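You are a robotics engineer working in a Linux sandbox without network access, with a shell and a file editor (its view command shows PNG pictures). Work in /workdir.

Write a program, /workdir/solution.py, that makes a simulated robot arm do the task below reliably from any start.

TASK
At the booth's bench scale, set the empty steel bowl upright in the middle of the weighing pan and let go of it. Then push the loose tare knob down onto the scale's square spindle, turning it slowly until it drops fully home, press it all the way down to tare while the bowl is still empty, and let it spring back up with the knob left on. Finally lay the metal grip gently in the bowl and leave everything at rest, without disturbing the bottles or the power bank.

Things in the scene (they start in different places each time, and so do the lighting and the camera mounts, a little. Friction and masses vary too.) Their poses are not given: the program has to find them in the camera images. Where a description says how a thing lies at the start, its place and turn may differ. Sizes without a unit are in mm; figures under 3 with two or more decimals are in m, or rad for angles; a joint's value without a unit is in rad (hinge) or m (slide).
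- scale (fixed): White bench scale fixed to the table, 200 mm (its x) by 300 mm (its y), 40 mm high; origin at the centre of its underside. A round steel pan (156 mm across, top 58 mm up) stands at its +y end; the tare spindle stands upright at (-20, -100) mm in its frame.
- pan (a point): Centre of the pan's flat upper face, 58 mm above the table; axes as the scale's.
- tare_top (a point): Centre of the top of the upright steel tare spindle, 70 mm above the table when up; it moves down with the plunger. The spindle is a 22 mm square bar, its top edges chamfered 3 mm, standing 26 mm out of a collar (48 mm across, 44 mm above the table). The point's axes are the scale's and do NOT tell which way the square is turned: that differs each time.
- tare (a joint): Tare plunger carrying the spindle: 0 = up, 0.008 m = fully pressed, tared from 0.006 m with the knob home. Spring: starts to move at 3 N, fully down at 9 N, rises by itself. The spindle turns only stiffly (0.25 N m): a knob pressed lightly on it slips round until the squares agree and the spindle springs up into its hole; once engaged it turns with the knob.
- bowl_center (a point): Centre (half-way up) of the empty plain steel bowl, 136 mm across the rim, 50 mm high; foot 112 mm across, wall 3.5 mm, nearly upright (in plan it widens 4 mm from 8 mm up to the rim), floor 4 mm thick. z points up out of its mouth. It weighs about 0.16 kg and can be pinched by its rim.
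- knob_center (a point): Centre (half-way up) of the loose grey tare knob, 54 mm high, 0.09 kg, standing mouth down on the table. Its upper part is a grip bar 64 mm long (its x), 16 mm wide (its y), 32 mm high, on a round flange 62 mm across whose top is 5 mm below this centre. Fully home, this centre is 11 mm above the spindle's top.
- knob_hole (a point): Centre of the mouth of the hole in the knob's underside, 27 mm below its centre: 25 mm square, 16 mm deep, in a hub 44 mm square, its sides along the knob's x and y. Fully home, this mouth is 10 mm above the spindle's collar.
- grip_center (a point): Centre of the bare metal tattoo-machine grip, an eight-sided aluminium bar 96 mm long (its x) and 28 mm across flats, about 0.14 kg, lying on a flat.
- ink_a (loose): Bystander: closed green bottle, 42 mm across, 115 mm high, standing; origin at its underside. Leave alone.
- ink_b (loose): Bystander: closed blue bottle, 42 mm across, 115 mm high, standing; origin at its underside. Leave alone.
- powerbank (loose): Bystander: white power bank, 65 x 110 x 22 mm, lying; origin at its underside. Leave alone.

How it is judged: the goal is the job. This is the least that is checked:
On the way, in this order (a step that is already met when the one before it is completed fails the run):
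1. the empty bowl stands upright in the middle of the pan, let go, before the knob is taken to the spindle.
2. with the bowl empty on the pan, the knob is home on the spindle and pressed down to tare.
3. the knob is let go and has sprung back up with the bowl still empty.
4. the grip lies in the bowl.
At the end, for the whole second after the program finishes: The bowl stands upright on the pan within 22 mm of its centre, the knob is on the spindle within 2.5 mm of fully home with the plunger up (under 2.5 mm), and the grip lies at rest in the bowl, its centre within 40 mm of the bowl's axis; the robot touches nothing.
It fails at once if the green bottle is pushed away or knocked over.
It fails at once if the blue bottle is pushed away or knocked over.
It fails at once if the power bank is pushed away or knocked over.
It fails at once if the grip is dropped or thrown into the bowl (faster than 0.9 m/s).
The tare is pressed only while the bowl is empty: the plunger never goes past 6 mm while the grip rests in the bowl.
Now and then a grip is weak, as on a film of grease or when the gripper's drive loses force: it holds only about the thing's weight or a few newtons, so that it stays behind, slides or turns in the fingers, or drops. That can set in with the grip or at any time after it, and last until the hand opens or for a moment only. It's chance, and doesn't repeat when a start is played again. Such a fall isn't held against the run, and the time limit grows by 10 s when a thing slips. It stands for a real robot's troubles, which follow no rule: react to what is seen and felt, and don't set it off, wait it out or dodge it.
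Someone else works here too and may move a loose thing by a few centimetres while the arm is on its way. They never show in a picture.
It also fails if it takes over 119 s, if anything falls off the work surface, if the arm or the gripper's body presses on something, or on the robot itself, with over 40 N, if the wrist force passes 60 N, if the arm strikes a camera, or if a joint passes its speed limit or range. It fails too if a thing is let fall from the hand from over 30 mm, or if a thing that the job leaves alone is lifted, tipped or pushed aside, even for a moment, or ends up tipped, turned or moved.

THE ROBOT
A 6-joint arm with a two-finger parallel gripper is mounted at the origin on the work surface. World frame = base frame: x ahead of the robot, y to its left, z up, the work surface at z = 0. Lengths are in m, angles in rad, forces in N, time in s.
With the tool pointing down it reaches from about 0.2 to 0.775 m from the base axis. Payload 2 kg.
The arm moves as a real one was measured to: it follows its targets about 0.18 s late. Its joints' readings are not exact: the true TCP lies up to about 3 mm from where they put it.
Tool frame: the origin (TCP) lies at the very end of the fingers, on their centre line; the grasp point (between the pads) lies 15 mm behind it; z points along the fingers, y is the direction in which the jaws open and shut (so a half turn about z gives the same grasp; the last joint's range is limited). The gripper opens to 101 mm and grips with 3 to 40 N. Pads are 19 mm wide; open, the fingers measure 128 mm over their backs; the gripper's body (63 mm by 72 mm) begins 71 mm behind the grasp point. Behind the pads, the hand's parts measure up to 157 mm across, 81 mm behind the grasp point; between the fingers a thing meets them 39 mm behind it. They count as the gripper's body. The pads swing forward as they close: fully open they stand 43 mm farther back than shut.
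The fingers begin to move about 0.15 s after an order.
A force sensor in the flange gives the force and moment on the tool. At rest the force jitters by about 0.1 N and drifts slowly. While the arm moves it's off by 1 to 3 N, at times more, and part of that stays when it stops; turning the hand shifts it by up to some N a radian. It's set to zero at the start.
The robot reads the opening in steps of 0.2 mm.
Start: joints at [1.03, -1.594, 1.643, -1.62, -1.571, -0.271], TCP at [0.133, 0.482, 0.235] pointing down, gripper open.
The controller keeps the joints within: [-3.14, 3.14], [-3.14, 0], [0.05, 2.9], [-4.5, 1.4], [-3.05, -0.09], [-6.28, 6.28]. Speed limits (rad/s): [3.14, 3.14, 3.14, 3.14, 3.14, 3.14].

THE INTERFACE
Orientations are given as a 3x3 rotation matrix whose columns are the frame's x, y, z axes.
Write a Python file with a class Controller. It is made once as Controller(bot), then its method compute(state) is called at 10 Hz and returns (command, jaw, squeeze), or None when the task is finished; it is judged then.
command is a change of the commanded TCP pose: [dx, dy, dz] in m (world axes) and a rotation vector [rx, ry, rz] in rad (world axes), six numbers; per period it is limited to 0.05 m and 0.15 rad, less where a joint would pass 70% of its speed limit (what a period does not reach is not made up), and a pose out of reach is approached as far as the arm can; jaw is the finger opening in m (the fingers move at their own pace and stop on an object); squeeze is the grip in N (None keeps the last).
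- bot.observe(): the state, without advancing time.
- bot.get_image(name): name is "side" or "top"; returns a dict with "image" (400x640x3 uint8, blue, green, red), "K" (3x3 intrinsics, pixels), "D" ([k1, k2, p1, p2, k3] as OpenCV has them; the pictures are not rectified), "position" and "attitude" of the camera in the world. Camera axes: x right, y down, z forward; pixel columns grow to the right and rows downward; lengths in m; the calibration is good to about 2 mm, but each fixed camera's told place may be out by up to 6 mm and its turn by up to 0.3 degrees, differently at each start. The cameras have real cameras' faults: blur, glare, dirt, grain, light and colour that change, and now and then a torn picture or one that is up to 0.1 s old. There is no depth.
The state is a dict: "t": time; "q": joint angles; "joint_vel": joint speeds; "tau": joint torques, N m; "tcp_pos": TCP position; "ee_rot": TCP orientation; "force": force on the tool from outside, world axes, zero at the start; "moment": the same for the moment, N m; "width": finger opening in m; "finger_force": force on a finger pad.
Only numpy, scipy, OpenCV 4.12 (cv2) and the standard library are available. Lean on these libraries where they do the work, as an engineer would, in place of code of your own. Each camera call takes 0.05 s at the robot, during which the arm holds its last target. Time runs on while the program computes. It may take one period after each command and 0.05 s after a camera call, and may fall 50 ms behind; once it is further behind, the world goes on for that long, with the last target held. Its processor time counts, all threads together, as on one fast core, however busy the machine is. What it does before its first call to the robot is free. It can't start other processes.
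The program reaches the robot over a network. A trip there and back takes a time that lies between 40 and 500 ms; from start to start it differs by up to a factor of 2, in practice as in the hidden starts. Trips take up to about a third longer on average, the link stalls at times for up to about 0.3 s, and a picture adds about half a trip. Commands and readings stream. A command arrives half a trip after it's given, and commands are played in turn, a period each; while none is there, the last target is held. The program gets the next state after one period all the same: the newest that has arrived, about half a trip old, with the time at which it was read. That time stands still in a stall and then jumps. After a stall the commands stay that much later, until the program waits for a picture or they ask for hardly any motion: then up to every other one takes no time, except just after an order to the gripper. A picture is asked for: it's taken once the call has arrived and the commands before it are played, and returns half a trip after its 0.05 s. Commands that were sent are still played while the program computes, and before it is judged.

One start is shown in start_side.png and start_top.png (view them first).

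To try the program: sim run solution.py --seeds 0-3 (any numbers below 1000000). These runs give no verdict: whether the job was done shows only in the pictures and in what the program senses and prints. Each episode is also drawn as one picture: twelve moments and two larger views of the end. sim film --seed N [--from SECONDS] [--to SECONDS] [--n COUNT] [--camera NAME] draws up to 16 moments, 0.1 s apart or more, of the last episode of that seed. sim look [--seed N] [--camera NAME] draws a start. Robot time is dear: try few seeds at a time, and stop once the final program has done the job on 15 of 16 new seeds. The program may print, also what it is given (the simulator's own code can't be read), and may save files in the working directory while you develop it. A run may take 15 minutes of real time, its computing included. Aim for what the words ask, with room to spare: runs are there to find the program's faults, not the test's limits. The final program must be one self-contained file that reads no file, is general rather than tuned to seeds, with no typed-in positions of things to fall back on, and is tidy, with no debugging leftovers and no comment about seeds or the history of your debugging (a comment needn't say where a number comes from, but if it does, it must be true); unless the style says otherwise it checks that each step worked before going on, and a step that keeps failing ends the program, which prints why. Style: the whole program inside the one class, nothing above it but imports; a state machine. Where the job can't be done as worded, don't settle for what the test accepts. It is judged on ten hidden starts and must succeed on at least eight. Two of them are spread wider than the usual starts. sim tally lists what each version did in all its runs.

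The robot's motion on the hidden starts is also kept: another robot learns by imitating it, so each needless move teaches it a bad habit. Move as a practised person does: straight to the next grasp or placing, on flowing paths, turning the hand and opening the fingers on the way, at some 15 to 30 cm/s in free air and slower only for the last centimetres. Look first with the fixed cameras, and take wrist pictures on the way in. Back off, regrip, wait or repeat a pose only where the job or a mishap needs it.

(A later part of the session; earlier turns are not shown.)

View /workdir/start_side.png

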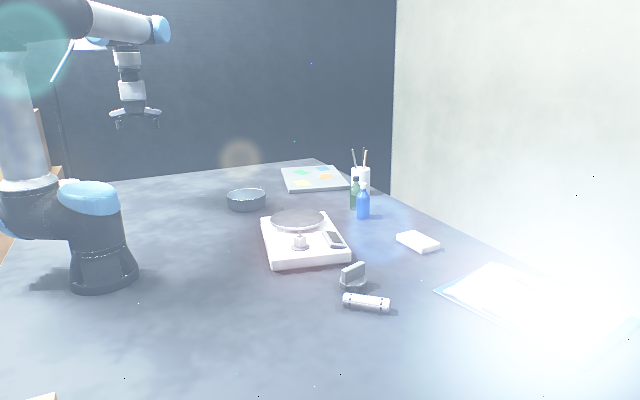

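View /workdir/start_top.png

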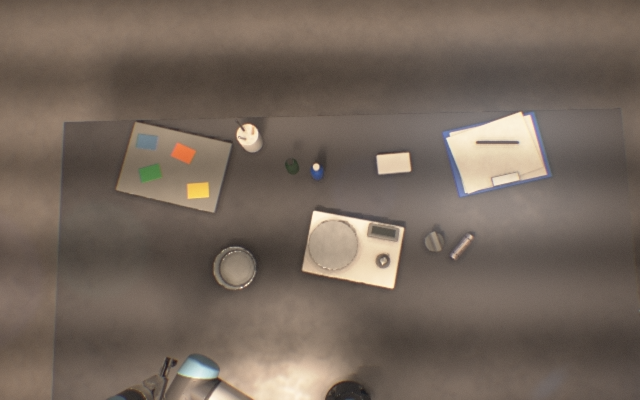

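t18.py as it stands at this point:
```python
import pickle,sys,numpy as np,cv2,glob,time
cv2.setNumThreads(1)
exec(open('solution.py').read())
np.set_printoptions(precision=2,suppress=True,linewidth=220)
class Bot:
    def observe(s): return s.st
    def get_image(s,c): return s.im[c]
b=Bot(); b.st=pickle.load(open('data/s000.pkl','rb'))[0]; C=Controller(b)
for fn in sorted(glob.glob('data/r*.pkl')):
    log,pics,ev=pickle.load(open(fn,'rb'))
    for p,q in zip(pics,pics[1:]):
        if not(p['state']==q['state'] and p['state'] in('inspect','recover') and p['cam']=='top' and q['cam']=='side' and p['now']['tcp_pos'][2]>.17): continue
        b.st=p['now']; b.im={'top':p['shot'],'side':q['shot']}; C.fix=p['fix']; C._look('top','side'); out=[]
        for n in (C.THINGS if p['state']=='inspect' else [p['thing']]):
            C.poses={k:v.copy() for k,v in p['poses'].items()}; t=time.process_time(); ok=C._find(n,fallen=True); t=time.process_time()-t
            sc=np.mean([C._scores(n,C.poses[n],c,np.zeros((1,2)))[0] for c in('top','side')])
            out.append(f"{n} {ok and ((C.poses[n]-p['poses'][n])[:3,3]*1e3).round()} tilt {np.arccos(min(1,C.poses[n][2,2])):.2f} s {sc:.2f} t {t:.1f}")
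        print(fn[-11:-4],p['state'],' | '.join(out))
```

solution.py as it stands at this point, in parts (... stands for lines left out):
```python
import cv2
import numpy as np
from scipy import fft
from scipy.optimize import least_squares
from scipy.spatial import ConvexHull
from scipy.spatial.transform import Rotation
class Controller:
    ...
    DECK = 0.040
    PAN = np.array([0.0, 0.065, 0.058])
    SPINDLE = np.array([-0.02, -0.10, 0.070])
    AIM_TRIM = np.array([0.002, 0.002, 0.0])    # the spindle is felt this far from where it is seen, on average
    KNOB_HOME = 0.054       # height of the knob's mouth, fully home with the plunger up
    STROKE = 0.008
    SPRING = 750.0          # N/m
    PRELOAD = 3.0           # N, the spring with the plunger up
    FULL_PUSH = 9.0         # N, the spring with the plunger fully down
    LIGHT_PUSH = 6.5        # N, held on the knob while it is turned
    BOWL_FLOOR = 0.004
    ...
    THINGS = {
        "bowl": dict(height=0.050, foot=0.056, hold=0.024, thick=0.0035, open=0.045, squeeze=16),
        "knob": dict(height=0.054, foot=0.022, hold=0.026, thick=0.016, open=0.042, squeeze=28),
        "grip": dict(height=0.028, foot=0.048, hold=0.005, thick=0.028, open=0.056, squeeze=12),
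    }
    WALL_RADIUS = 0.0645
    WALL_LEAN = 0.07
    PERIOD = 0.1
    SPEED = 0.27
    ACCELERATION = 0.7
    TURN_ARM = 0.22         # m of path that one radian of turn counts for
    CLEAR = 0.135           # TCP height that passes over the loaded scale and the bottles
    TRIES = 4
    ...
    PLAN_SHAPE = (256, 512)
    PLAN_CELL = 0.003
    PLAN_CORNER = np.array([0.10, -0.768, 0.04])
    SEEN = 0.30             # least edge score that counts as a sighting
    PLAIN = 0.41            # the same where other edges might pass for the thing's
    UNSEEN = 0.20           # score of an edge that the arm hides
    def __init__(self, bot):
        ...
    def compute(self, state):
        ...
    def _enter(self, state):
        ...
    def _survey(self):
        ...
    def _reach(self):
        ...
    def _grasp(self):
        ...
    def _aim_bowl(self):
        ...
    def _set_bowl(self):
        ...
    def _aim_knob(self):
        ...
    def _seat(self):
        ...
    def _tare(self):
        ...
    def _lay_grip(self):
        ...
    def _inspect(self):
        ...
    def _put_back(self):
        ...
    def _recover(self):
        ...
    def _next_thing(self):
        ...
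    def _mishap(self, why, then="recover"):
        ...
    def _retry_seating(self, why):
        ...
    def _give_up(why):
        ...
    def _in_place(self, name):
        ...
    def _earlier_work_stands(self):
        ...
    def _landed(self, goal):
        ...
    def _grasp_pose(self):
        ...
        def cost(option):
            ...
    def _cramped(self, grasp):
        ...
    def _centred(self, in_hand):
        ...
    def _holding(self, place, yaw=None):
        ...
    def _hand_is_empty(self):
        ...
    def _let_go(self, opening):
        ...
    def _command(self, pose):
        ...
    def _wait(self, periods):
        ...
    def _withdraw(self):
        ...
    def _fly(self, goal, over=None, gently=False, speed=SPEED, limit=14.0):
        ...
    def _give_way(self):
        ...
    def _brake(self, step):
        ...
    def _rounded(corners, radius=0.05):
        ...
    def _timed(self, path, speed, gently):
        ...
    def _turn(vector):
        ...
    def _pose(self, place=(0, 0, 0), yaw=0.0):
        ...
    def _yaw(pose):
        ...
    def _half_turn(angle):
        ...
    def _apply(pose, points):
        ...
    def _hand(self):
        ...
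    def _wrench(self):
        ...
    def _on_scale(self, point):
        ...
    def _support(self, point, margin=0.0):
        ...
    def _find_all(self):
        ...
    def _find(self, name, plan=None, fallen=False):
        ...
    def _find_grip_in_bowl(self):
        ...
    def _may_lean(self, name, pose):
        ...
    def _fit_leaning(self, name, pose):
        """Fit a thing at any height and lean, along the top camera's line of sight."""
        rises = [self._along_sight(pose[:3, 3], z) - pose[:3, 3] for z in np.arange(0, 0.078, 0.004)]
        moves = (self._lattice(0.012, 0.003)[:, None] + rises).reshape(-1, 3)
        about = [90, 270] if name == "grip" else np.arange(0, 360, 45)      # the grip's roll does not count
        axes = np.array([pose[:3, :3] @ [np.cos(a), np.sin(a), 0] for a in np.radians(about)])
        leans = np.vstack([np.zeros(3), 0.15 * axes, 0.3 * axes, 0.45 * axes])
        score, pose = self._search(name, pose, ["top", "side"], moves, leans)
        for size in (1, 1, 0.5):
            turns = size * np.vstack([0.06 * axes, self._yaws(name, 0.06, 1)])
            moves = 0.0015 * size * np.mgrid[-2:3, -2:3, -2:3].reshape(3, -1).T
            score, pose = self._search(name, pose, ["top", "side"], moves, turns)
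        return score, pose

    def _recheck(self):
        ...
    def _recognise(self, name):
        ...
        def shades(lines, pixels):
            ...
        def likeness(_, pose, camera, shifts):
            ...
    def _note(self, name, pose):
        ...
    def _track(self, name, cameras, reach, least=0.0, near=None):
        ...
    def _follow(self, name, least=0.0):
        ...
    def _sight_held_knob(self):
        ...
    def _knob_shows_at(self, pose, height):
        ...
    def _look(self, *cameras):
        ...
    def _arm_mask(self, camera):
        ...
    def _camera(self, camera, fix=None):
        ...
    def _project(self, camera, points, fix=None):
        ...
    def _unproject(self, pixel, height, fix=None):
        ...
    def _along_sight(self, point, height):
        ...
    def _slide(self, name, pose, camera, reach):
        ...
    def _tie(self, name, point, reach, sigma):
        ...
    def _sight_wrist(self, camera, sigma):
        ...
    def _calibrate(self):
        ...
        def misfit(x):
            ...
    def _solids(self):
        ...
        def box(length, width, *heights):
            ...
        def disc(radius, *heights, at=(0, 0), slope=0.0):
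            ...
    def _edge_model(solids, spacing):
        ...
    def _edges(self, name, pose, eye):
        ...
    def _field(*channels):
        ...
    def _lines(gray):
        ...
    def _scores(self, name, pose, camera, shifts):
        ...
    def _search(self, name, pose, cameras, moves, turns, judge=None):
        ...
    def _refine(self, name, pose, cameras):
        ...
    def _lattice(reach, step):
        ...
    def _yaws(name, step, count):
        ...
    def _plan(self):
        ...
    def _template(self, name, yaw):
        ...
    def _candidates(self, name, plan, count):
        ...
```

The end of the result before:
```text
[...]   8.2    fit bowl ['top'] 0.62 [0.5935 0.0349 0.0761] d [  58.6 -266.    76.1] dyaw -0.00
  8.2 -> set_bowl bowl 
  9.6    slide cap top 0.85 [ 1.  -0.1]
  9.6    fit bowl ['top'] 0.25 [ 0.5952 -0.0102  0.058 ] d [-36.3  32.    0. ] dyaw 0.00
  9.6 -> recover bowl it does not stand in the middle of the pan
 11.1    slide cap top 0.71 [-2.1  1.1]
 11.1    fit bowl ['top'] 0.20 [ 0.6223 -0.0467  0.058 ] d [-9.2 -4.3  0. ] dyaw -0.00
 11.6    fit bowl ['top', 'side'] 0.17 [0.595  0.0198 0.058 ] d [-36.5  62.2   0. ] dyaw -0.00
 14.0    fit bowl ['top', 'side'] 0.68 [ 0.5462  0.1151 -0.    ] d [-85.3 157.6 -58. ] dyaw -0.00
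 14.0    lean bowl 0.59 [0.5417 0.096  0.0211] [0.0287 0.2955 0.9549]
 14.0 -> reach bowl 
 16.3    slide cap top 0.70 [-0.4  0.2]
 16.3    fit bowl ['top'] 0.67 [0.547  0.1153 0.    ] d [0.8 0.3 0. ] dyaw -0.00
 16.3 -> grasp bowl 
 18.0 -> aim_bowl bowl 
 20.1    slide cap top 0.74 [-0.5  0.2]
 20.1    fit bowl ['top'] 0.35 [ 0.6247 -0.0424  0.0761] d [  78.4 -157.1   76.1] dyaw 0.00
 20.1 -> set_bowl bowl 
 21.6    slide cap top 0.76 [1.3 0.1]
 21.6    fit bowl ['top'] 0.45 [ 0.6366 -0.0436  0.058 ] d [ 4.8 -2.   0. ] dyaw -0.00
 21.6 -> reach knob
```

```bash
cd /workdir && cat > t21.py <<'E'
import pickle,glob,numpy as np,cv2
cv2.setNumThreads(1)
def hp(im):
    g=cv2.cvtColor(im,cv2.COLOR_BGR2GRAY).astype(np.float32); d=cv2.GaussianBlur(g,(0,0),1)-cv2.GaussianBlur(g,(0,0),3); return np.clip(d,-8,8)
n=0; bad=[]
sets=[]
for fn in sorted(glob.glob('data/r*.pkl')):
    log,pics,ev=pickle.load(open(fn,'rb'))
    for c in('top','side'): sets.append((fn,c,[p['shot']['image'] for p in pics if p['cam']==c]))
for fn in sorted(glob.glob('data/s*.pkl')):
    st,ims=pickle.load(open(fn,'rb'))
    for c in ims: sets.append((fn,c,[p['image'] for p in ims[c]]))
for fn,c,I in sets:
    if len(I)<3: continue
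    H=[hp(i) for i in I]; ref=np.median(H,0).astype(np.float32)
    for k,h in enumerate(H):
        n+=1; sh=[]
        for r in range(0,400,20):
            m=cv2.matchTemplate(h[r:r+20],ref[r:r+20,30:-30],cv2.TM_CCORR_NORMED)[0]; sh.append(int(m.argmax())-30 if m.max()>.5 and m.max()>m[30]+.1 else 0)
        if np.count_nonzero(sh)>1: print(fn,c,k,sh); bad.append(I[k])
print(n,len(bad))
if bad: cv2.imwrite('pics/a.png',np.hstack(bad[:3]))
E
OMP_NUM_THREADS=1 python3 t21.py
```

```text
547 0
```

```bash
cd /workdir && python3 - <<'E'
s=open('solution.py').read()
def R(a,b):
    global s
    assert s.count(a)==1,(a,s.count(a))
    s=s.replace(a,b)
R('''        about = [90, 270] if name == "grip" else np.arange(0, 360, 45)      # the grip's roll does not count
        axes = np.array([pose[:3, :3] @ [np.cos(a), np.sin(a), 0] for a in np.radians(about)])
''','''        about = np.radians({"bowl": np.arange(0, 360, 45), "knob": [], "grip": [90, 270]}[name])
        axes = np.outer(np.cos(about), pose[:3, 0]) + np.outer(np.sin(about), pose[:3, 1])
''')
R('''        """Fit a thing at any height and lean, along the top camera's line of sight."""
''','''        """Fit a thing at any height along the top camera's line of sight; the bowl and the grip may lean."""
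''')
open('solution.py','w').write(s)
E
OMP_NUM_THREADS=1 python3 t18.py | grep -v "recover bowl" | cut -c1-170; sed -n 1,420p solution.py
```

```bash
cd /workdir && sed -n 420,760p solution.py; awk 'length>120' solution.py; python3 -m pyflakes solution.py 2>&1 | head
```

```text
574_141 inspect bowl [-0.  3. -0.] tilt 0.00 s 0.62 t 1.9 | knob [ 0. -1.  1.] tilt 0.00 s 0.73 t 0.3 | grip False tilt 0.00 s 0.26 t 0.4
605_031 inspect bowl [-3.  3. -0.] tilt 0.00 s 0.70 t 1.9 | knob [-1.  0.  2.] tilt 0.00 s 0.63 t 0.3 | grip [-3.  3. -2.] tilt 0.06 s 0.42 t 0.5
515_093 inspect bowl [-1. -0. -0.] tilt 0.00 s 0.78 t 1.5 | knob [-0. -0.  0.] tilt 0.00 s 0.79 t 0.2 | grip False tilt 0.00 s 0.31 t 0.4
576_082 inspect bowl [ 1.  1. -0.] tilt 0.00 s 0.72 t 1.5 | knob [-1. -2.  1.] tilt 0.00 s 0.60 t 0.2 | grip False tilt 0.00 s 0.28 t 0.3
568_044 inspect bowl [ 0.  1. -0.] tilt 0.00 s 0.67 t 1.6 | knob [ 0. -1.  1.] tilt 0.00 s 0.63 t 0.2 | grip False tilt 0.00 s 0.26 t 0.3
498_126 inspect bowl [-0.  0. -0.] tilt 0.00 s 0.52 t 1.6 | knob [ 1.  2. -2.] tilt 0.00 s 0.59 t 0.2 | grip False tilt 0.00 s 0.26 t 0.5
575_081 inspect bowl [ 0.  0. -3.] tilt 0.00 s 0.80 t 1.5 | knob [-1. -2.  1.] tilt 0.00 s 0.60 t 0.3 | grip False tilt 0.00 s 0.31 t 0.4
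614_113 inspect bowl [-0. -0. -0.] tilt 0.00 s 0.62 t 1.4 | knob [-1.  1. -1.] tilt 0.00 s 0.62 t 0.2 | grip [ 6.  1. -4.] tilt 0.00 s 0.33 t 0.4
627_104 inspect bowl [ 1. -1.  1.] tilt 0.06 s 0.81 t 1.6 | knob [-8. -4.  1.] tilt 0.00 s 0.58 t 0.2 | grip False tilt 0.00 s 0.31 t 0.3
638_111 inspect bowl [-0. -0. -0.] tilt 0.00 s 0.65 t 1.4 | knob [-3. -2. -0.] tilt 0.00 s 0.55 t 0.2 | grip [ 1.  0. -4.] tilt 0.00 s 0.33 t 0.5
601_071 inspect bowl [-0.  0. -0.] tilt 0.00 s 0.63 t 1.6 | knob [-3. -3. -1.] tilt 0.00 s 0.62 t 0.3 | grip False tilt 0.00 s 0.24 t 0.4
642_035 recover knob False tilt 0.00 s -0.01 t 0.2
642_035 recover knob False tilt 0.00 s -0.01 t 0.2
642_035 recover knob False tilt 0.00 s -0.01 t 0.2
642_035 recover knob False tilt 0.00 s -0.01 t 0.2
489_072 recover grip [-148.  -80.    0.] tilt 0.00 s 0.54 t 0.5
650_020 recover grip [139. 204.   0.] tilt 0.00 s 0.49 t 0.4
import cv2
import numpy as np
from scipy import fft
from scipy.optimize import least_squares
from scipy.spatial import ConvexHull
from scipy.spatial.transform import Rotation


class Controller:
    """Bowl onto the pan, knob onto the spindle, tare, grip into the bowl.

    A state machine: each state is a generator that yields one command per period and
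    returns the name of the next state, or None to end.

        survey -> reach -> grasp -> aim_bowl -> set_bowl     -> reach (knob)
                                 -> aim_knob -> seat -> tare -> reach (grip)
                                 -> lay_grip                 -> inspect
        after a mishap: [put_back ->] recover -> reach

    Things are found by fitting the edges of simple solids to the pictures. The cameras'
    told poses are too rough for the spindle, so they are corrected from where the wrist
    shows in them. Poses are 4x4 matrices; a thing's origin is the centre of its underside.
    """

    # The scale, in its own frame.
    DECK = 0.040
    PAN = np.array([0.0, 0.065, 0.058])
    SPINDLE = np.array([-0.02, -0.10, 0.070])
    AIM_TRIM = np.array([0.002, 0.002, 0.0])    # the spindle is felt this far from where it is seen, on average
    KNOB_HOME = 0.054       # height of the knob's mouth, fully home with the plunger up
    STROKE = 0.008
    SPRING = 750.0          # N/m
    PRELOAD = 3.0           # N, the spring with the plunger up
    FULL_PUSH = 9.0         # N, the spring with the plunger fully down
    LIGHT_PUSH = 6.5        # N, held on the knob while it is turned
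    BOWL_FLOOR = 0.004

    # The things, in the order of the job. foot: half its length on the table; hold: the TCP's height on it;
    # thick: its size between the pads; open: the jaw on the way to it.
    THINGS = {
        "bowl": dict(height=0.050, foot=0.056, hold=0.024, thick=0.0035, open=0.045, squeeze=16),
        "knob": dict(height=0.054, foot=0.022, hold=0.026, thick=0.016, open=0.042, squeeze=28),
        "grip": dict(height=0.028, foot=0.048, hold=0.005, thick=0.028, open=0.056, squeeze=12),
    }
    WALL_RADIUS = 0.0645
    WALL_LEAN = 0.07

    PERIOD = 0.1
    SPEED = 0.27
    ACCELERATION = 0.7
    TURN_ARM = 0.22         # m of path that one radian of turn counts for
    CLEAR = 0.135           # TCP height that passes over the loaded scale and the bottles
    TRIES = 4

    # The top picture is redrawn as a plan of the table: rows along x, columns along y.
    PLAN_SHAPE = (256, 512)
    PLAN_CELL = 0.003
    PLAN_CORNER = np.array([0.10, -0.768, 0.04])
    SEEN = 0.30             # least edge score that counts as a sighting
    PLAIN = 0.41            # the same where other edges might pass for the thing's
    UNSEEN = 0.20           # score of an edge that the arm hides

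    def __init__(self, bot):
        self.models = {name: self._edge_model(solids, 0.008 if name == "scale" else 0.004)
                       for name, solids in self._solids().items()}
        turns = {"scale": np.arange(0, 360, 4), "bowl": [0], "knob": np.arange(0, 180, 15),
                 "grip": np.arange(0, 180, 12)}
        self.templates = {name: [(yaw, self._template(name, yaw)) for yaw in np.radians(degrees)]
                          for name, degrees in turns.items()}
        self.views = {}
        self.fix = {"top": np.zeros(6), "side": np.zeros(6)}
        self.marks = {"top": [], "side": []}
        self.ties = []
        self.poses = {}
        self.last_seen = {}

        self.bot = bot
        self.now = bot.observe()
        self.target = self._hand()
        self.jaw, self.squeeze = self.now["width"], None
        self.thing = "bowl"
        self.mishaps = dict.fromkeys(self.THINGS, 0)
        self.why = ""
        self.tared = False
        self.in_hand = None
        self.unloaded = None
        self.calm = self.now["force"]
        self.state = "survey"
        self.action = self._survey()

    def compute(self, state):
        self.now = state
        while self.state:
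            try:
                return next(self.action)
            except StopIteration as ended:
                self._enter(ended.value)
        return None

    def _enter(self, state):
        self.state = state
        if state:
            self.action = getattr(self, "_" + state)()

    # ------------------------------------------------------------------ states

    def _survey(self):
        """Find the scale and the three things with both cameras."""
        for _ in range(self.TRIES):
            self._look("top", "side")
            missing = self._find_all()
            if not missing:
                return "reach"
            yield self._command(self.target)
        return self._give_up(f"cannot find the {missing}")

    def _reach(self):
        """Fly to just above the thing and see whether it is still where it was."""
        spec = self.THINGS[self.thing]
        grasp = self._grasp_pose()
        self.jaw = spec["thick"] + 0.016 if self._cramped(grasp) else spec["open"]
        hover = grasp @ self._pose([0, 0, spec["hold"] - spec["height"] - 0.02])
        near = np.linalg.norm(hover[:2, 3] - self.target[:2, 3]) < 0.03
        if (yield from self._fly(hover, over=None if near else self.CLEAR)):
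            return self._mishap("bumped into something on the way")
        if not self._recheck():
            return self._mishap("it is not where it was seen")
        return "grasp"

    def _grasp(self):
        """Go down, close the fingers and check what is between them."""
        spec = self.THINGS[self.thing]
        self.calm = self.now["force"]
        if (yield from self._fly(self._grasp_pose(), over=self.target[2, 3], gently=True)):
            return self._mishap("the fingers came down on something")
        self.jaw, self.squeeze = 0.0, spec["squeeze"]
        yield from self._wait(3)
        if self.thing != "bowl":
            self._look("top")
            self._sight_wrist("top", 0.4)
            if not self._earlier_work_stands():
                yield from self._let_go(spec["open"])
                self._next_thing()
                return self._mishap("it is out of its place", "reach")
        for _ in range(10):
            if self.now["width"] < spec["thick"] + 0.005:
                break
            yield from self._wait(1)
        if not -0.0024 < self.now["width"] - spec["thick"] < 0.005:
            return self._mishap("the fingers did not close on it")
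        self.in_hand = np.linalg.inv(self.target) @ self.poses[self.thing]
        if self.thing != "bowl":
            self.in_hand = self._centred(self.in_hand)
        return {"bowl": "aim_bowl", "knob": "aim_knob", "grip": "lay_grip"}[self.thing]

    def _aim_bowl(self):
        """Bring the bowl over the pan and see how far it has swung in the pinch."""
        goal = self._holding(self._on_scale(self.PAN) + [0, 0, 0.018])
        trouble = yield from self._fly(goal, over=goal[2, 3] + 0.012)
        if trouble:
            return self._mishap(trouble, "put_back")
        yield from self._wait(1)
        self._look("top")
        self._sight_wrist("top", 0.7)
        seen = self._track("bowl", ["top"], 0.021, near=self._hand() @ self.in_hand)
        if seen is not None:
            self.in_hand = np.linalg.inv(self._hand()) @ seen
        return "set_bowl"

    def _set_bowl(self):
        """Stand the bowl in the middle of the pan and let go."""
        pan = self._on_scale(self.PAN)
        goal = self._holding(pan)
        trouble = yield from self._fly(goal, over=goal[2, 3] + 0.012, gently=True)
        if trouble and not self._landed(goal):
            return self._mishap(trouble, "put_back")
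        self.poses["bowl"] = self._pose(pan)
        yield from self._let_go(self.THINGS["knob"]["open"])
        self._look("top")
        self._sight_wrist("top", 0.4)
        if not (self._follow("bowl") and self._in_place("bowl")):
            return self._mishap("it does not stand in the middle of the pan")
        return self._next_thing()

    def _aim_knob(self):
        """Bring the knob over the spindle, broadside to the side camera, and see how it sits."""
        above = self._on_scale(self.SPINDLE + self.AIM_TRIM) + [0, 0, 0.012]
        sight = above - self._camera("side")[0]
        yaw = self._yaw(self.target @ self.in_hand)
        skew = self._half_turn(np.arctan2(sight[0], -sight[1]) - yaw)
        goal = self._holding(above, yaw + skew - np.clip(skew, -0.45, 0.45))
        trouble = yield from self._fly(goal, over=goal[2, 3] + 0.012)
        if trouble:
            return self._mishap(trouble, "put_back")
        yield from self._wait(1)
        self._look("side")
        self._sight_wrist("side", 0.5)
        if not self._sight_held_knob():
            return self._mishap("it slid in the fingers", "put_back")
        return "seat"

    def _seat(self):
        """Press lightly and turn slowly, giving way sideways, until the spindle is in the hole.

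        Readings are late, so each target is set from a height and a force that were read together.
        """
        spindle = self._on_scale(self.SPINDLE + self.AIM_TRIM)
        top, centre = spindle[2], spindle[:2]
        height = (self.target @ self.in_hand)[2, 3]
        yaw = start_yaw = self._yaw(self.target @ self.in_hand)
        way = -1.0 if self.now["q"][5] < 0 else 1.0
        free, recent = [self._wrench()], []
        first_touch, twisted = -np.inf, 0
        for _ in range(120):
            if self._hand_is_empty():
                return self._mishap("it slipped out", "put_back")
            knob = (self._hand() @ self.in_hand)[:3, 3]
            recent = recent[-1:] + [self._wrench()]
            self.unloaded = np.mean(free, 0)
            push, *tilt, torque = (np.mean(recent, 0) - self.unloaded)[2:]
            touching = push > 2.5
            if knob[2] > top + 0.003 and abs(recent[-1][2] - self.unloaded[2]) < 1.5 and first_touch < 0:
                free = free[-4:] + recent[-1:]

            # The spindle is in once the knob is deep, has dropped far, or carries the spindle round.
            relaxed = knob[2] + max(push - self.PRELOAD, 0) / self.SPRING
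            first_touch = max(first_touch, relaxed) if touching else first_touch
            twisted = twisted + 1 if abs(torque) > 0.17 else 0
            deep = knob[2] < top - 0.0155 and push < self.LIGHT_PUSH
            if deep or (first_touch - relaxed > 0.0115 and not touching) or twisted > 2:
                return "tare"

            wanted = knob[2] - np.clip((self.LIGHT_PUSH - push) / self.SPRING, -0.002, 0.008)
            height += np.clip(0.7 * (wanted - height), -0.003, 0.001)
            turning = (touching or abs(knob[2] - top) < 0.003) and not twisted
            yaw += way * 0.045 * turning

            # A chamfer pushes the knob towards the spindle; on the flat, drag points across that.
            moment = complex(*tilt)
            if abs(moment) > 0.12 and (touching or knob[2] < top):
                lead = 1j * moment * np.exp(0.75j * way * turning) * min(0.005, 0.0013 / abs(moment))
                centre = centre + 0.5 * (knob[:2] + [lead.real, lead.imag] - centre)
            if abs(yaw - start_yaw) > 3.6 or np.linalg.norm(centre - spindle[:2]) > 0.014:
                break
            yield self._command(self._holding([*centre, height], yaw))
        return self._retry_seating("it does not drop onto the spindle")

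    def _tare(self):
        """Press the knob down to the stop, come back up with the spring and let go."""
        pose = self.target.copy()
        bottom = self.KNOB_HOME - self.STROKE
        stop = self._holding([0, 0, bottom])[2, 3]
        for _ in range(80):
            push, *tilt, torque = (self._wrench() - self.unloaded)[2:]
            tcp = self.now["tcp_pos"]
            binding = abs(torque) > 0.12
            stopped = push > self.FULL_PUSH + 3.5 and not binding
            if stopped:
                break
            wanted = tcp[2] - 0.0012 - np.clip((self.FULL_PUSH - push) / self.SPRING, 0, self.STROKE)
            wanted = max(wanted, min(stop, tcp[2] - 0.002))     # the arm is stiff: creep where the stop is due
            pose[2, 3] += np.clip(0.7 * (wanted - pose[2, 3]), -0.002, 0.0)
            if binding:
                pose[:3, :3] = self._turn([0, 0, 0.015 * np.sign(torque)]) @ pose[:3, :3]
            if push < self.LIGHT_PUSH and np.hypot(*tilt) > 0.6:
                pose[:2, 3] += 0.0002 * np.array([-tilt[1], tilt[0]]) / np.hypot(*tilt)
            yield self._command(pose)

        # No knob that is off the spindle gets this deep; if it slid in the fingers, look instead.
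        knob = self._hand() @ self.in_hand
        if not stopped or (knob[2, 3] > bottom + 0.0025 and not self._knob_shows_at(knob, bottom)):
            return self._retry_seating("it does not go all the way down")
        pose[2, 3] = tcp[2] + self.STROKE + 0.0005
        yield from self._fly(pose, speed=0.03, limit=np.inf)
        self.poses["knob"] = self._pose([*self._on_scale(self.SPINDLE)[:2], self.KNOB_HOME], self._yaw(knob))
        self.tared = True
        yield from self._let_go(self.THINGS["grip"]["open"])
        return self._next_thing()

    def _lay_grip(self):
        """Lower the grip to the bowl's floor and let go."""
        floor = self.poses["bowl"][:3, 3] + [0, 0, self.BOWL_FLOOR]
        goal = self._holding(floor + [0, 0, 0.0015])
        trouble = yield from self._fly(goal, over=self.CLEAR + 0.005, gently=True)
        if trouble and not self._landed(goal):
            return self._mishap(trouble, "put_back")
        self.poses["grip"] = goal @ self.in_hand
        yield from self._let_go(self.THINGS["grip"]["thick"] + 0.016)
        return "inspect"

    def _inspect(self):
        """Take the hand away and check that everything is where it belongs."""
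        yield from self._withdraw()
        self._look("top")
        for name in self.THINGS:
            if not (self._follow(name) and self._in_place(name)):
                return self._give_up(f"all steps are made, but the {name} cannot be made out in its place")
        print("Done.")
        return None

    def _put_back(self):
        """Return a badly held thing to just above where it was picked up, to take it afresh."""
        yield from self._wait(4)
        if not self._hand_is_empty():
            goal = self._pose([0, 0, 0.008]) @ self.poses[self.thing] @ np.linalg.inv(self.in_hand)
            yield from self._fly(goal, over=self.CLEAR + 0.02, gently=True)
        return "recover"

    def _recover(self):
        """Open the hand and find the thing again, wherever it has come to rest."""
        yield from self._let_go(self.THINGS[self.thing]["open"])
        if self.target[2, 3] < self.poses[self.thing][2, 3] + self.THINGS[self.thing]["height"] + 0.015:
            yield from self._fly(self._pose([0, 0, 0.055]) @ self.target, limit=np.inf)
        if self.mishaps[self.thing] > self.TRIES:
            return self._give_up(f"the {self.thing} keeps failing: {self.why}")
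        if self.mishaps[self.thing] > 1 or not self._recheck() or self._may_lean(self.thing, self.poses[self.thing]):
            yield from self._withdraw()
            for _ in range(self.TRIES):
                self._look("top", "side")
                if (self.thing == "grip" and self._find_grip_in_bowl()) or self._find(self.thing, fallen=True):
                    break
            else:
                return self._give_up(f"cannot find the {self.thing} the right way up ({self.why})")
        return self._next_thing()

    # ------------------------------------------------------------------ transitions

    def _next_thing(self):
        """Go for the first thing that is not in its place."""
        for name in self.THINGS:
            if not self._in_place(name):
                self.thing = name
                return "reach"
        return "inspect"

    def _mishap(self, why, then="recover"):
        print(f"{self.thing}: {why}")
        self.why = why
        self.mishaps[self.thing] += 1
        return then

    def _retry_seating(self, why):
        return self._mishap(why, "put_back" if self.mishaps["knob"] else "aim_knob")

    @staticmethod
    def _give_up(why):
        print("Stopped:", why)

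    def _in_place(self, name):
        """Whether the bowl stands in the middle of the pan, the knob has tared, the grip lies in the bowl."""
        pose = self.poses[name]
        if name == "bowl":
            return np.linalg.norm(pose[:3, 3] - self._on_scale(self.PAN)) < 0.013 and pose[2, 2] > 0.99
        if name == "knob":
            return self.tared and np.linalg.norm((pose[:3, 3] - self._on_scale(self.SPINDLE))[:2]) < 0.015
        return np.linalg.norm(pose[:3, 3] - self.poses["bowl"][:3, 3]) < 0.04

    def _earlier_work_stands(self):
        """Whether the things already placed are still there, as far as the top picture shows."""
        placed = ["bowl"] if self.thing == "knob" else ["bowl", "knob"]
        for name in placed:
            self._follow(name, self.PLAIN)
        return all(map(self._in_place, placed))

    def _landed(self, goal):
        """Whether a thing that touched early is over its place and nearly down."""
        off = self.now["tcp_pos"] - goal[:3, 3]
        return not self._hand_is_empty() and np.linalg.norm(off[:2]) < 0.006 and off[2] < 0.025

    # ------------------------------------------------------------------ grasps

    def _grasp_pose(self):
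        """The grasp of the present thing that is clear of the scale and needs the least turning."""
        pose, spec = self.poses[self.thing], self.THINGS[self.thing]
        down = np.diag([1.0, -1.0, -1.0, 1.0])
        if self.thing == "bowl":
            pinch = self._pose([0, self.WALL_RADIUS, spec["hold"]])
            pinch[:3, :3] = self._turn([-self.WALL_LEAN, 0, 0])
            yaw = self._yaw(self.target) - self._yaw(pose)
            grasps = [self._pose(yaw=yaw + a) @ pinch for a in np.radians(np.arange(0, 360, 15))]
        else:
            grasps = [self._pose([0, 0, spec["hold"]])]
        options = [pose @ g @ self._pose(yaw=a) @ down for g in grasps for a in (0, np.pi)]

        def cost(option):
            far_side = (option[:2, 3] - pose[:2, 3]) @ pose[:2, 3] / np.linalg.norm(pose[:2, 3])
            turn = Rotation.from_matrix(option[:3, :3] @ self.target[:3, :3].T).magnitude()
            return turn + 10 * self._cramped(option) + 30 * max(far_side + 0.03, 0)

        return min(options, key=cost)

    def _cramped(self, grasp):
        """Whether an open finger would come down on the scale, or close beside it."""
        fingers = grasp[:3, 3] + np.outer([-1, 1], grasp[:3, 1]) * (self.THINGS[self.thing]["open"] / 2 + 0.014)
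        return any(finger[2] < self._support(finger, margin=0.012) for finger in fingers)

    def _centred(self, in_hand):
        """A bar's pose in the hand once the pads have squared it up and centred it."""
        pose = self._pose([in_hand[0, 3], 0, in_hand[2, 3]], 0 if in_hand[0, 0] > 0 else np.pi)
        return pose @ np.diag([1.0, -1.0, -1.0, 1.0])

    def _holding(self, place, yaw=None):
        """The hand pose that has the held thing upright at a place."""
        if yaw is None:
            yaw = self._yaw(self.target @ self.in_hand)
        return self._pose(place, yaw) @ np.linalg.inv(self.in_hand)

    def _hand_is_empty(self):
        return self.now["width"] < 0.0012

    def _let_go(self, opening):
        yield from self._wait(1)
        self.jaw, self.in_hand = opening, None
        yield from self._wait(2)

    # ------------------------------------------------------------------ motion

    def _command(self, pose):
        move = pose[:3, 3] - self.target[:3, 3]
        turn = Rotation.from_matrix(pose[:3, :3] @ self.target[:3, :3].T).as_rotvec()
```

```text
        turn = Rotation.from_matrix(pose[:3, :3] @ self.target[:3, :3].T).as_rotvec()
        self.target = pose.copy()
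        return np.concatenate([move, turn]), self.jaw, self.squeeze

    def _wait(self, periods):
        for _ in range(periods):
            yield self._command(self.target)

    def _withdraw(self):
        """Move up and back towards the base, out of the cameras' way."""
        pose = self._pose(self.target[:3, 3], self._yaw(self.target)) @ np.diag([1.0, -1.0, -1.0, 1.0])
        radius = np.linalg.norm(pose[:2, 3])
        pose[:3, 3] = [*pose[:2, 3] * max(0.3, radius - 0.22) / radius, 0.19]
        yield from self._fly(pose, over=self.CLEAR + 0.01)

    def _fly(self, goal, over=None, gently=False, speed=SPEED, limit=14.0):
        """Move to a pose, crossing no lower than `over`. Returns what went wrong, if anything."""
        start = self.target
        turn = Rotation.from_matrix(goal[:3, :3] @ start[:3, :3].T).as_rotvec()
        angle = np.linalg.norm(turn) + 1e-9
        first, last = np.append(start[:3, 3], 0), np.append(goal[:3, 3], angle * self.TURN_ARM)
        corners = [first, last]
        if over is not None:
            corners[1:1] = [np.array([*p[:2], max(p[2], over), p[3]]) for p in (first, last)]
        steps = self._timed(self._rounded(corners), speed, gently)
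        for i, step in enumerate(steps):
            force = self.now["force"] - self.calm
            landing = gently and np.linalg.norm(self.now["tcp_pos"][:2] - goal[:2, 3]) < 0.01 and i > 5
            if i > 5 and (np.linalg.norm(force) > limit or (landing and force[2] > 7)):
                yield from self._give_way()
                return "it struck something"
            if self.in_hand is not None and self.now["width"] < self.THINGS[self.thing]["thick"] - 0.0024:
                yield from self._brake(step[:3] - self.target[:3, 3])
                return "it slipped out"
            pose = self._pose(step[:3])
            pose[:3, :3] = self._turn(turn * step[3] / last[3]) @ start[:3, :3]
            yield self._command(pose)
        return None

    def _give_way(self):
        """Take back the travel that the arm has not yet made."""
        back = self.now["tcp_pos"] - self.target[:3, 3]
        count = 1 + int(np.linalg.norm(back) / 0.035)
        for _ in range(count):
            yield self._command(self._pose(back / count) @ self.target)

    def _brake(self, step):
        for share in (0.7, 0.4, 0.15):
            yield self._command(self._pose(share * step) @ self.target)

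    @staticmethod
    def _rounded(corners, radius=0.05):
        """A polyline with its corners rounded off."""
        corners = [c for i, c in enumerate(corners) if i == 0 or np.linalg.norm(c - corners[i - 1]) > 1e-5]
        path = [corners[0]]
        u = np.linspace(0, 1, 40)[:, None]
        for i in range(1, len(corners) - 1):
            ends = []
            for j in (i - 1, i + 1):
                leg = corners[j] - corners[i]
                share = 0.8 if j in (0, len(corners) - 1) else 0.5
                ends.append(leg * min(share, radius / np.linalg.norm(leg)))
            path.extend(corners[i] + (1 - u) ** 2 * ends[0] + u ** 2 * ends[1])
        return np.array(path + [corners[-1]])

    def _timed(self, path, speed, gently):
        """Points along a path, a period apart, within the limits of speed and acceleration."""
        along = np.append(0, np.cumsum(np.linalg.norm(np.diff(path, axis=0), axis=1)))
        if along[-1] < 1e-4:
            return path[-1:]
        s, ds = np.linspace(0, along[-1], 3 + int(along[-1] / 0.002), retstep=True)
        points = np.column_stack([np.interp(s, along, column) for column in path.T])
        bend = np.linalg.norm(np.diff(points, 2, axis=0), axis=1) / ds ** 2
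        cap = np.minimum(speed, np.sqrt(1.5 * self.ACCELERATION / (bend + 1e-9)))
        if gently:
            cap = np.minimum(cap, 0.025 + 2.8 * (s[-1] - s[1:-1]))
        cap = np.pad(cap, 1)
        v = np.sqrt((cap ** 2 + 2 * self.ACCELERATION * np.abs(s[:, None] - s)).min(1))
        t = np.append(0, np.cumsum(2 * ds / (v[1:] + v[:-1])))
        ticks = np.linspace(0, t[-1], 1 + int(np.ceil(t[-1] / self.PERIOD)))[1:]
        return np.column_stack([np.interp(ticks, t, column) for column in points.T])

    # ------------------------------------------------------------------ geometry

    @staticmethod
    def _turn(vector):
        return cv2.Rodrigues(np.asarray(vector, float))[0]

    def _pose(self, place=(0, 0, 0), yaw=0.0):
        pose = np.eye(4)
        pose[:3, :3], pose[:3, 3] = self._turn([0, 0, yaw]), place
        return pose

    @staticmethod
    def _yaw(pose):
        return np.arctan2(pose[1, 0], pose[0, 0])

    @staticmethod
    def _half_turn(angle):
        return (angle + np.pi / 2) % np.pi - np.pi / 2

    @staticmethod
    def _apply(pose, points):
        return points @ pose[:3, :3].T + pose[:3, 3]

    def _hand(self):
        pose = self._pose(self.now["tcp_pos"])
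        pose[:3, :3] = self.now["ee_rot"]
        return pose

    def _wrench(self):
        return np.concatenate([self.now["force"], self.now["moment"]])

    def _on_scale(self, point):
        return self._apply(self.poses["scale"], point)

    def _support(self, point, margin=0.0):
        """Height of the table, the scale's deck or its pan under a point."""
        local = self._apply(np.linalg.inv(self.poses["scale"]), point)[:2]
        if np.linalg.norm(local - self.PAN[:2]) < 0.078 + margin:
            return self.PAN[2]
        return self.DECK if np.all(np.abs(local) < np.array([0.10, 0.15]) + margin) else 0.0

    # ------------------------------------------------------------------ finding things

    def _find_all(self):
        """Place the scale and the things, and tie the two cameras together. Returns what is missing."""
        self.ties, self.marks["side"] = [], []
        plan = self._plan()
        score, pose = max((self._refine("scale", pose, ["top"]) for _, pose in self._candidates("scale", plan, 2)),
                          key=lambda fit: fit[0])
        if score < self.SEEN:
            return "scale"
        self.poses["scale"] = pose
        self._tie("scale", self.SPINDLE, 12, 0.3)
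        self._sight_wrist("side", 0.5)
        return next((name for name in self.THINGS if not self._find(name, plan=plan)), None)

    def _find(self, name, plan=None, fallen=False):
        """Search the whole table for a thing; a fallen one may be on the scale or lean on it."""
        fits = []
        for likeness, pose in self._candidates(name, plan or self._plan(), 6):
            middle = self.THINGS[name]["height"] * 0.7
            rest = self._support(pose[:3, 3]) if fallen else 0.0
            pose[:3, 3] = self._along_sight(pose[:3, 3], rest + middle) - [0, 0, middle]
            score, pose = self._search(name, pose, ["top", "side"], self._lattice(0.012, 0.002),
                                       self._yaws(name, 0.12, 2))
            fits.append((score + likeness, pose))
        fits.sort(key=lambda fit: -fit[0])
        score, pose = self._refine(name, fits[0][1], ["top", "side"])
        for _, start in fits[:2] if fallen else []:
            if self._may_lean(name, start):
                better, leaning = self._fit_leaning(name, start)
                possible = leaning[2, 3] > self._support(leaning[:3, 3], -self.THINGS[name]["foot"]) - 0.005
                if possible and better > max(score, self.SEEN) + 0.1:
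                    score, pose = better, leaning
        if score >= self.SEEN:
            self._note(name, pose)
        return score >= self.SEEN

    def _find_grip_in_bowl(self):
        floor = self._pose([0, 0, self.BOWL_FLOOR]) @ self.poses["bowl"]
        _, pose = self._search("grip", floor, ["top"], self._lattice(0.039, 0.003), self._yaws("grip", 0.15, 10))
        score, pose = self._refine("grip", pose, ["top"])
        if score > self.PLAIN:
            self.poses["grip"] = pose
        return score > self.PLAIN

    def _may_lean(self, name, pose):
        """Whether a thing is on the scale or overlaps it."""
        return self._support(pose[:3, 3], self.THINGS[name]["foot"]) > 0

    def _fit_leaning(self, name, pose):
        """Fit a thing at any height along the top camera's line of sight; the bowl and the grip may lean."""
        rises = [self._along_sight(pose[:3, 3], z) - pose[:3, 3] for z in np.arange(0, 0.078, 0.004)]
        moves = (self._lattice(0.012, 0.003)[:, None] + rises).reshape(-1, 3)
        about = np.radians({"bowl": np.arange(0, 360, 45), "knob": [], "grip": [90, 270]}[name])
        axes = np.outer(np.cos(about), pose[:3, 0]) + np.outer(np.sin(about), pose[:3, 1])
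        leans = np.vstack([np.zeros(3), 0.15 * axes, 0.3 * axes, 0.45 * axes])
        score, pose = self._search(name, pose, ["top", "side"], moves, leans)
        for size in (1, 1, 0.5):
            turns = size * np.vstack([0.06 * axes, self._yaws(name, 0.06, 1)])
            moves = 0.0015 * size * np.mgrid[-2:3, -2:3, -2:3].reshape(3, -1).T
            score, pose = self._search(name, pose, ["top", "side"], moves, turns)
        return score, pose

    def _recheck(self):
        """Look at the present thing past the hand; if it has moved, look again and follow it."""
        name = self.thing
        for cameras in (["top"], ["top", "side"]) if name == "bowl" else (["side"], ["side"]):
            self._look(cameras[-1])
            if cameras == ["top"]:
                self._sight_wrist("top", 1.5)
            old = self.poses[name]
            seen = self._track(name, cameras, 0.066, self.PLAIN) if name == "bowl" else self._recognise(name)
            if seen is not None and np.linalg.norm(seen[:2, 3] - old[:2, 3]) < 0.005:
                if abs(self._yaw(seen @ np.linalg.inv(old))) < 0.13:
                    return True
        if seen is not None:
            self._note(name, seen)
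        return seen is not None

    def _recognise(self, name):
        """A thing's pose near its last place, by its looks in the side picture of then; None if in doubt.

        Its edges alone would not do: from this low angle, those of its shadow can fit as well.
        """
        def shades(lines, pixels):
            values = cv2.remap(lines, pixels.astype(np.float32), None, cv2.INTER_LINEAR)
            return values / (np.linalg.norm(values, axis=1, keepdims=True) + 1e-6)

        def likeness(_, pose, camera, shifts):
            pixels = self._project(camera, self._apply(pose, cloud[::stride]))
            return shades(self.views[camera]["lines"], pixels + shifts[:, None]) @ then[::stride] * stride ** 0.5

        old, (eye, attitude) = self.poses[name], self._camera("side")
        points = (self._edges(name, old, eye)[0][:, None] + self._lattice(0.002, 0.002) @ attitude.T).reshape(-1, 3)
        points = points[np.unique(self._project("side", points).round(), axis=0, return_index=True)[1]]
        cloud = self._apply(np.linalg.inv(old), points)
        then = shades(self.last_seen[name], self._project("side", points)[None])[0]
        pose = old
        for reach, step, turn, stride in ((0.066, 0.003, 0.15, 3), (0.006, 0.001, 0.025, 1)):
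            score, pose = self._search(name, pose, ["side"], self._lattice(reach, step),
                                       self._yaws(name, turn, 4), likeness)
        return pose if score > (0.55 if np.linalg.norm(pose[:3, 3] - old[:3, 3]) > 0.006 else 0.45) else None

    def _note(self, name, pose):
        self.poses[name], self.last_seen[name] = pose, self.views["side"]["lines"]

    def _track(self, name, cameras, reach, least=0.0, near=None):
        """A thing's pose near its last place in the latest pictures, or None if it does not show."""
        near = self.poses[name] if near is None else near
        _, pose = self._search(name, near, cameras, self._lattice(reach, 0.003), self._yaws(name, 0.15, 4))
        score, pose = self._refine(name, pose, cameras)
        return pose if score > max(least, 0.85 * self.SEEN) else None

    def _follow(self, name, least=0.0):
        """Update a placed thing's pose from the top picture. False if it does not show."""
        seen = self._track(name, ["top"], 0.033 if name == "bowl" else 0.021, least)
        if seen is not None:
            self.poses[name] = seen
        return seen is not None

    def _sight_held_knob(self):
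        """Measure where along its bar the knob is held. False if it has clearly slid down or tilted."""
        pose = self._hand() @ self.in_hand
        grid = np.mgrid[-0.024:0.0241:0.0005, -0.022:0.0061:0.001].reshape(2, -1).T
        moves = grid[:, :1] * pose[:3, 0] + grid[:, 1:] * pose[:3, 2]
        tilts = np.outer([0, -0.2, 0.2, -0.4, 0.4], pose[:3, 1])
        score, seen = self._search("knob", pose, ["side"], moves[np.abs(grid).max(1) < 0.0065], tilts[:1])
        far_score, far = self._search("knob", pose, ["side"], moves, tilts)
        if far_score > score + 0.08:
            score, seen = far_score, far
        if score < 0.7 * self.SEEN:
            return True
        slip = np.linalg.inv(pose) @ seen
        usable = slip[2, 3] > -0.018 and slip[2, 2] > 0.99
        self.in_hand = self.in_hand @ (self._pose([slip[0, 3], 0, 0]) if usable else slip)
        return usable

    def _knob_shows_at(self, pose, height):
        """Whether the side camera sees the held knob's mouth near a height, rather than well above it."""
        self._look("side")
        rises = np.arange(height - 0.003, height + 0.024, 0.001) - pose[2, 3]
        moves = (self._lattice(0.002, 0.001)[:, None] + np.outer(rises, [0, 0, 1])).reshape(-1, 3)
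        return self._search("knob", pose, ["side"], moves, [np.zeros(3)])[1][2, 3] < height + 0.005

    # ------------------------------------------------------------------ cameras

    def _look(self, *cameras):
        for camera in cameras:
            shot = self.bot.get_image(camera)
            self.now = self.bot.observe()
            image = shot["image"].astype(np.float32)
            gray = cv2.cvtColor(image, cv2.COLOR_BGR2GRAY)
            field = self._field(gray, 0.5 * (image[..., 0] - image[..., 2]))
            self.views[camera] = view = dict(shot, gray=gray, lines=self._lines(gray))
            hidden = self._arm_mask(camera)
            field = np.dstack([field, view["lines"]])
            view["arm"] = np.dstack([field, 0 * hidden])
            view["table"] = np.dstack([field * (1 - hidden[..., None]), hidden])

    def _arm_mask(self, camera):
        """The pixels covered by the forearm, the wrist and the gripper's body."""
        q = self.now["q"]
        wrist = self._hand() @ self._pose(yaw=-q[5])
        palm, cap, knuckle = self._apply(wrist, np.array([[0, 0, -0.09], [0, 0, -0.35], [-0.11, 0, -0.333]]))
        base = self._turn([0, 0, q[0]])
        forearm_end = knuckle - 0.133 * base[:, 1]
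        elbow = base @ [0.425 * np.cos(q[1]), 0, 0.1625 - 0.425 * np.sin(q[1])]
        joints = np.array([palm, cap, knuckle, forearm_end, elbow])
        view = self.views[camera]
        pixels = np.round(self._project(camera, joints)).astype(int)
        widths = 0.095 * view["K"][0, 0] / np.linalg.norm(joints - view["position"], axis=1)
        mask = np.zeros_like(view["gray"])
        for a, b, width in zip(pixels, pixels[1:], widths):
            cv2.line(mask, a, b, 1, round(width))
        return mask

    def _camera(self, camera, fix=None):
        """A camera's corrected position and attitude."""
        view, fix = self.views[camera], self.fix[camera] if fix is None else fix
        return view["position"] + fix[:3], self._turn(fix[3:]) @ view["attitude"]

    def _project(self, camera, points, fix=None):
        view, (position, attitude) = self.views[camera], self._camera(camera, fix)
        local = (np.reshape(points, (-1, 3)) - position) @ attitude
        return cv2.projectPoints(local, np.zeros(3), np.zeros(3), view["K"], view["D"])[0][:, 0]

    def _unproject(self, pixel, height, fix=None):
        """The point at a height that shows at a pixel of the top camera."""
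        view, (position, attitude) = self.views["top"], self._camera("top", fix)
        ray = attitude @ np.append(cv2.undistortPoints(np.reshape(pixel, (1, 1, 2)), view["K"], view["D"]), 1)
        return position + ray * (height - position[2]) / ray[2]

    def _along_sight(self, point, height):
        return self._unproject(self._project("top", point), height)

    def _slide(self, name, pose, camera, reach):
        """The shift in the picture that best fits a model, and its score."""
        best = np.zeros(2)
        for span, step in ((reach, 1), (1, 0.1)):
            shifts = best + self._lattice(span, step)[:, :2]
            scores = self._scores(name, pose, camera, shifts)
            best = shifts[scores.argmax()]
        return scores.max(), best

    def _tie(self, name, point, reach, sigma):
        """Note where one point of a thing shows in both cameras."""
        pose = self.poses[name]
        point = self._apply(pose, point)
        score, shift = self._slide(name, pose, "side", reach)
        if score > self.SEEN:
            self.ties.append((self._project("top", point)[0], point[2], self._project("side", point)[0] + shift, sigma))
            self._calibrate()

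    def _sight_wrist(self, camera, sigma):
        """Note where the wrist's cap shows from the top, or the hand from the side."""
        if camera == "top":
            name, pose, back, sigmas = "cap", self._hand() @ self._pose(yaw=-self.now["q"][5]), 0.37, (sigma, sigma)
        else:
            return (np.clip((0.051 - abs(u)) / 0.006, 0, 1) * np.clip((0.015 - abs(v)) / 0.008, 0, 1)).astype(np.float32)
```

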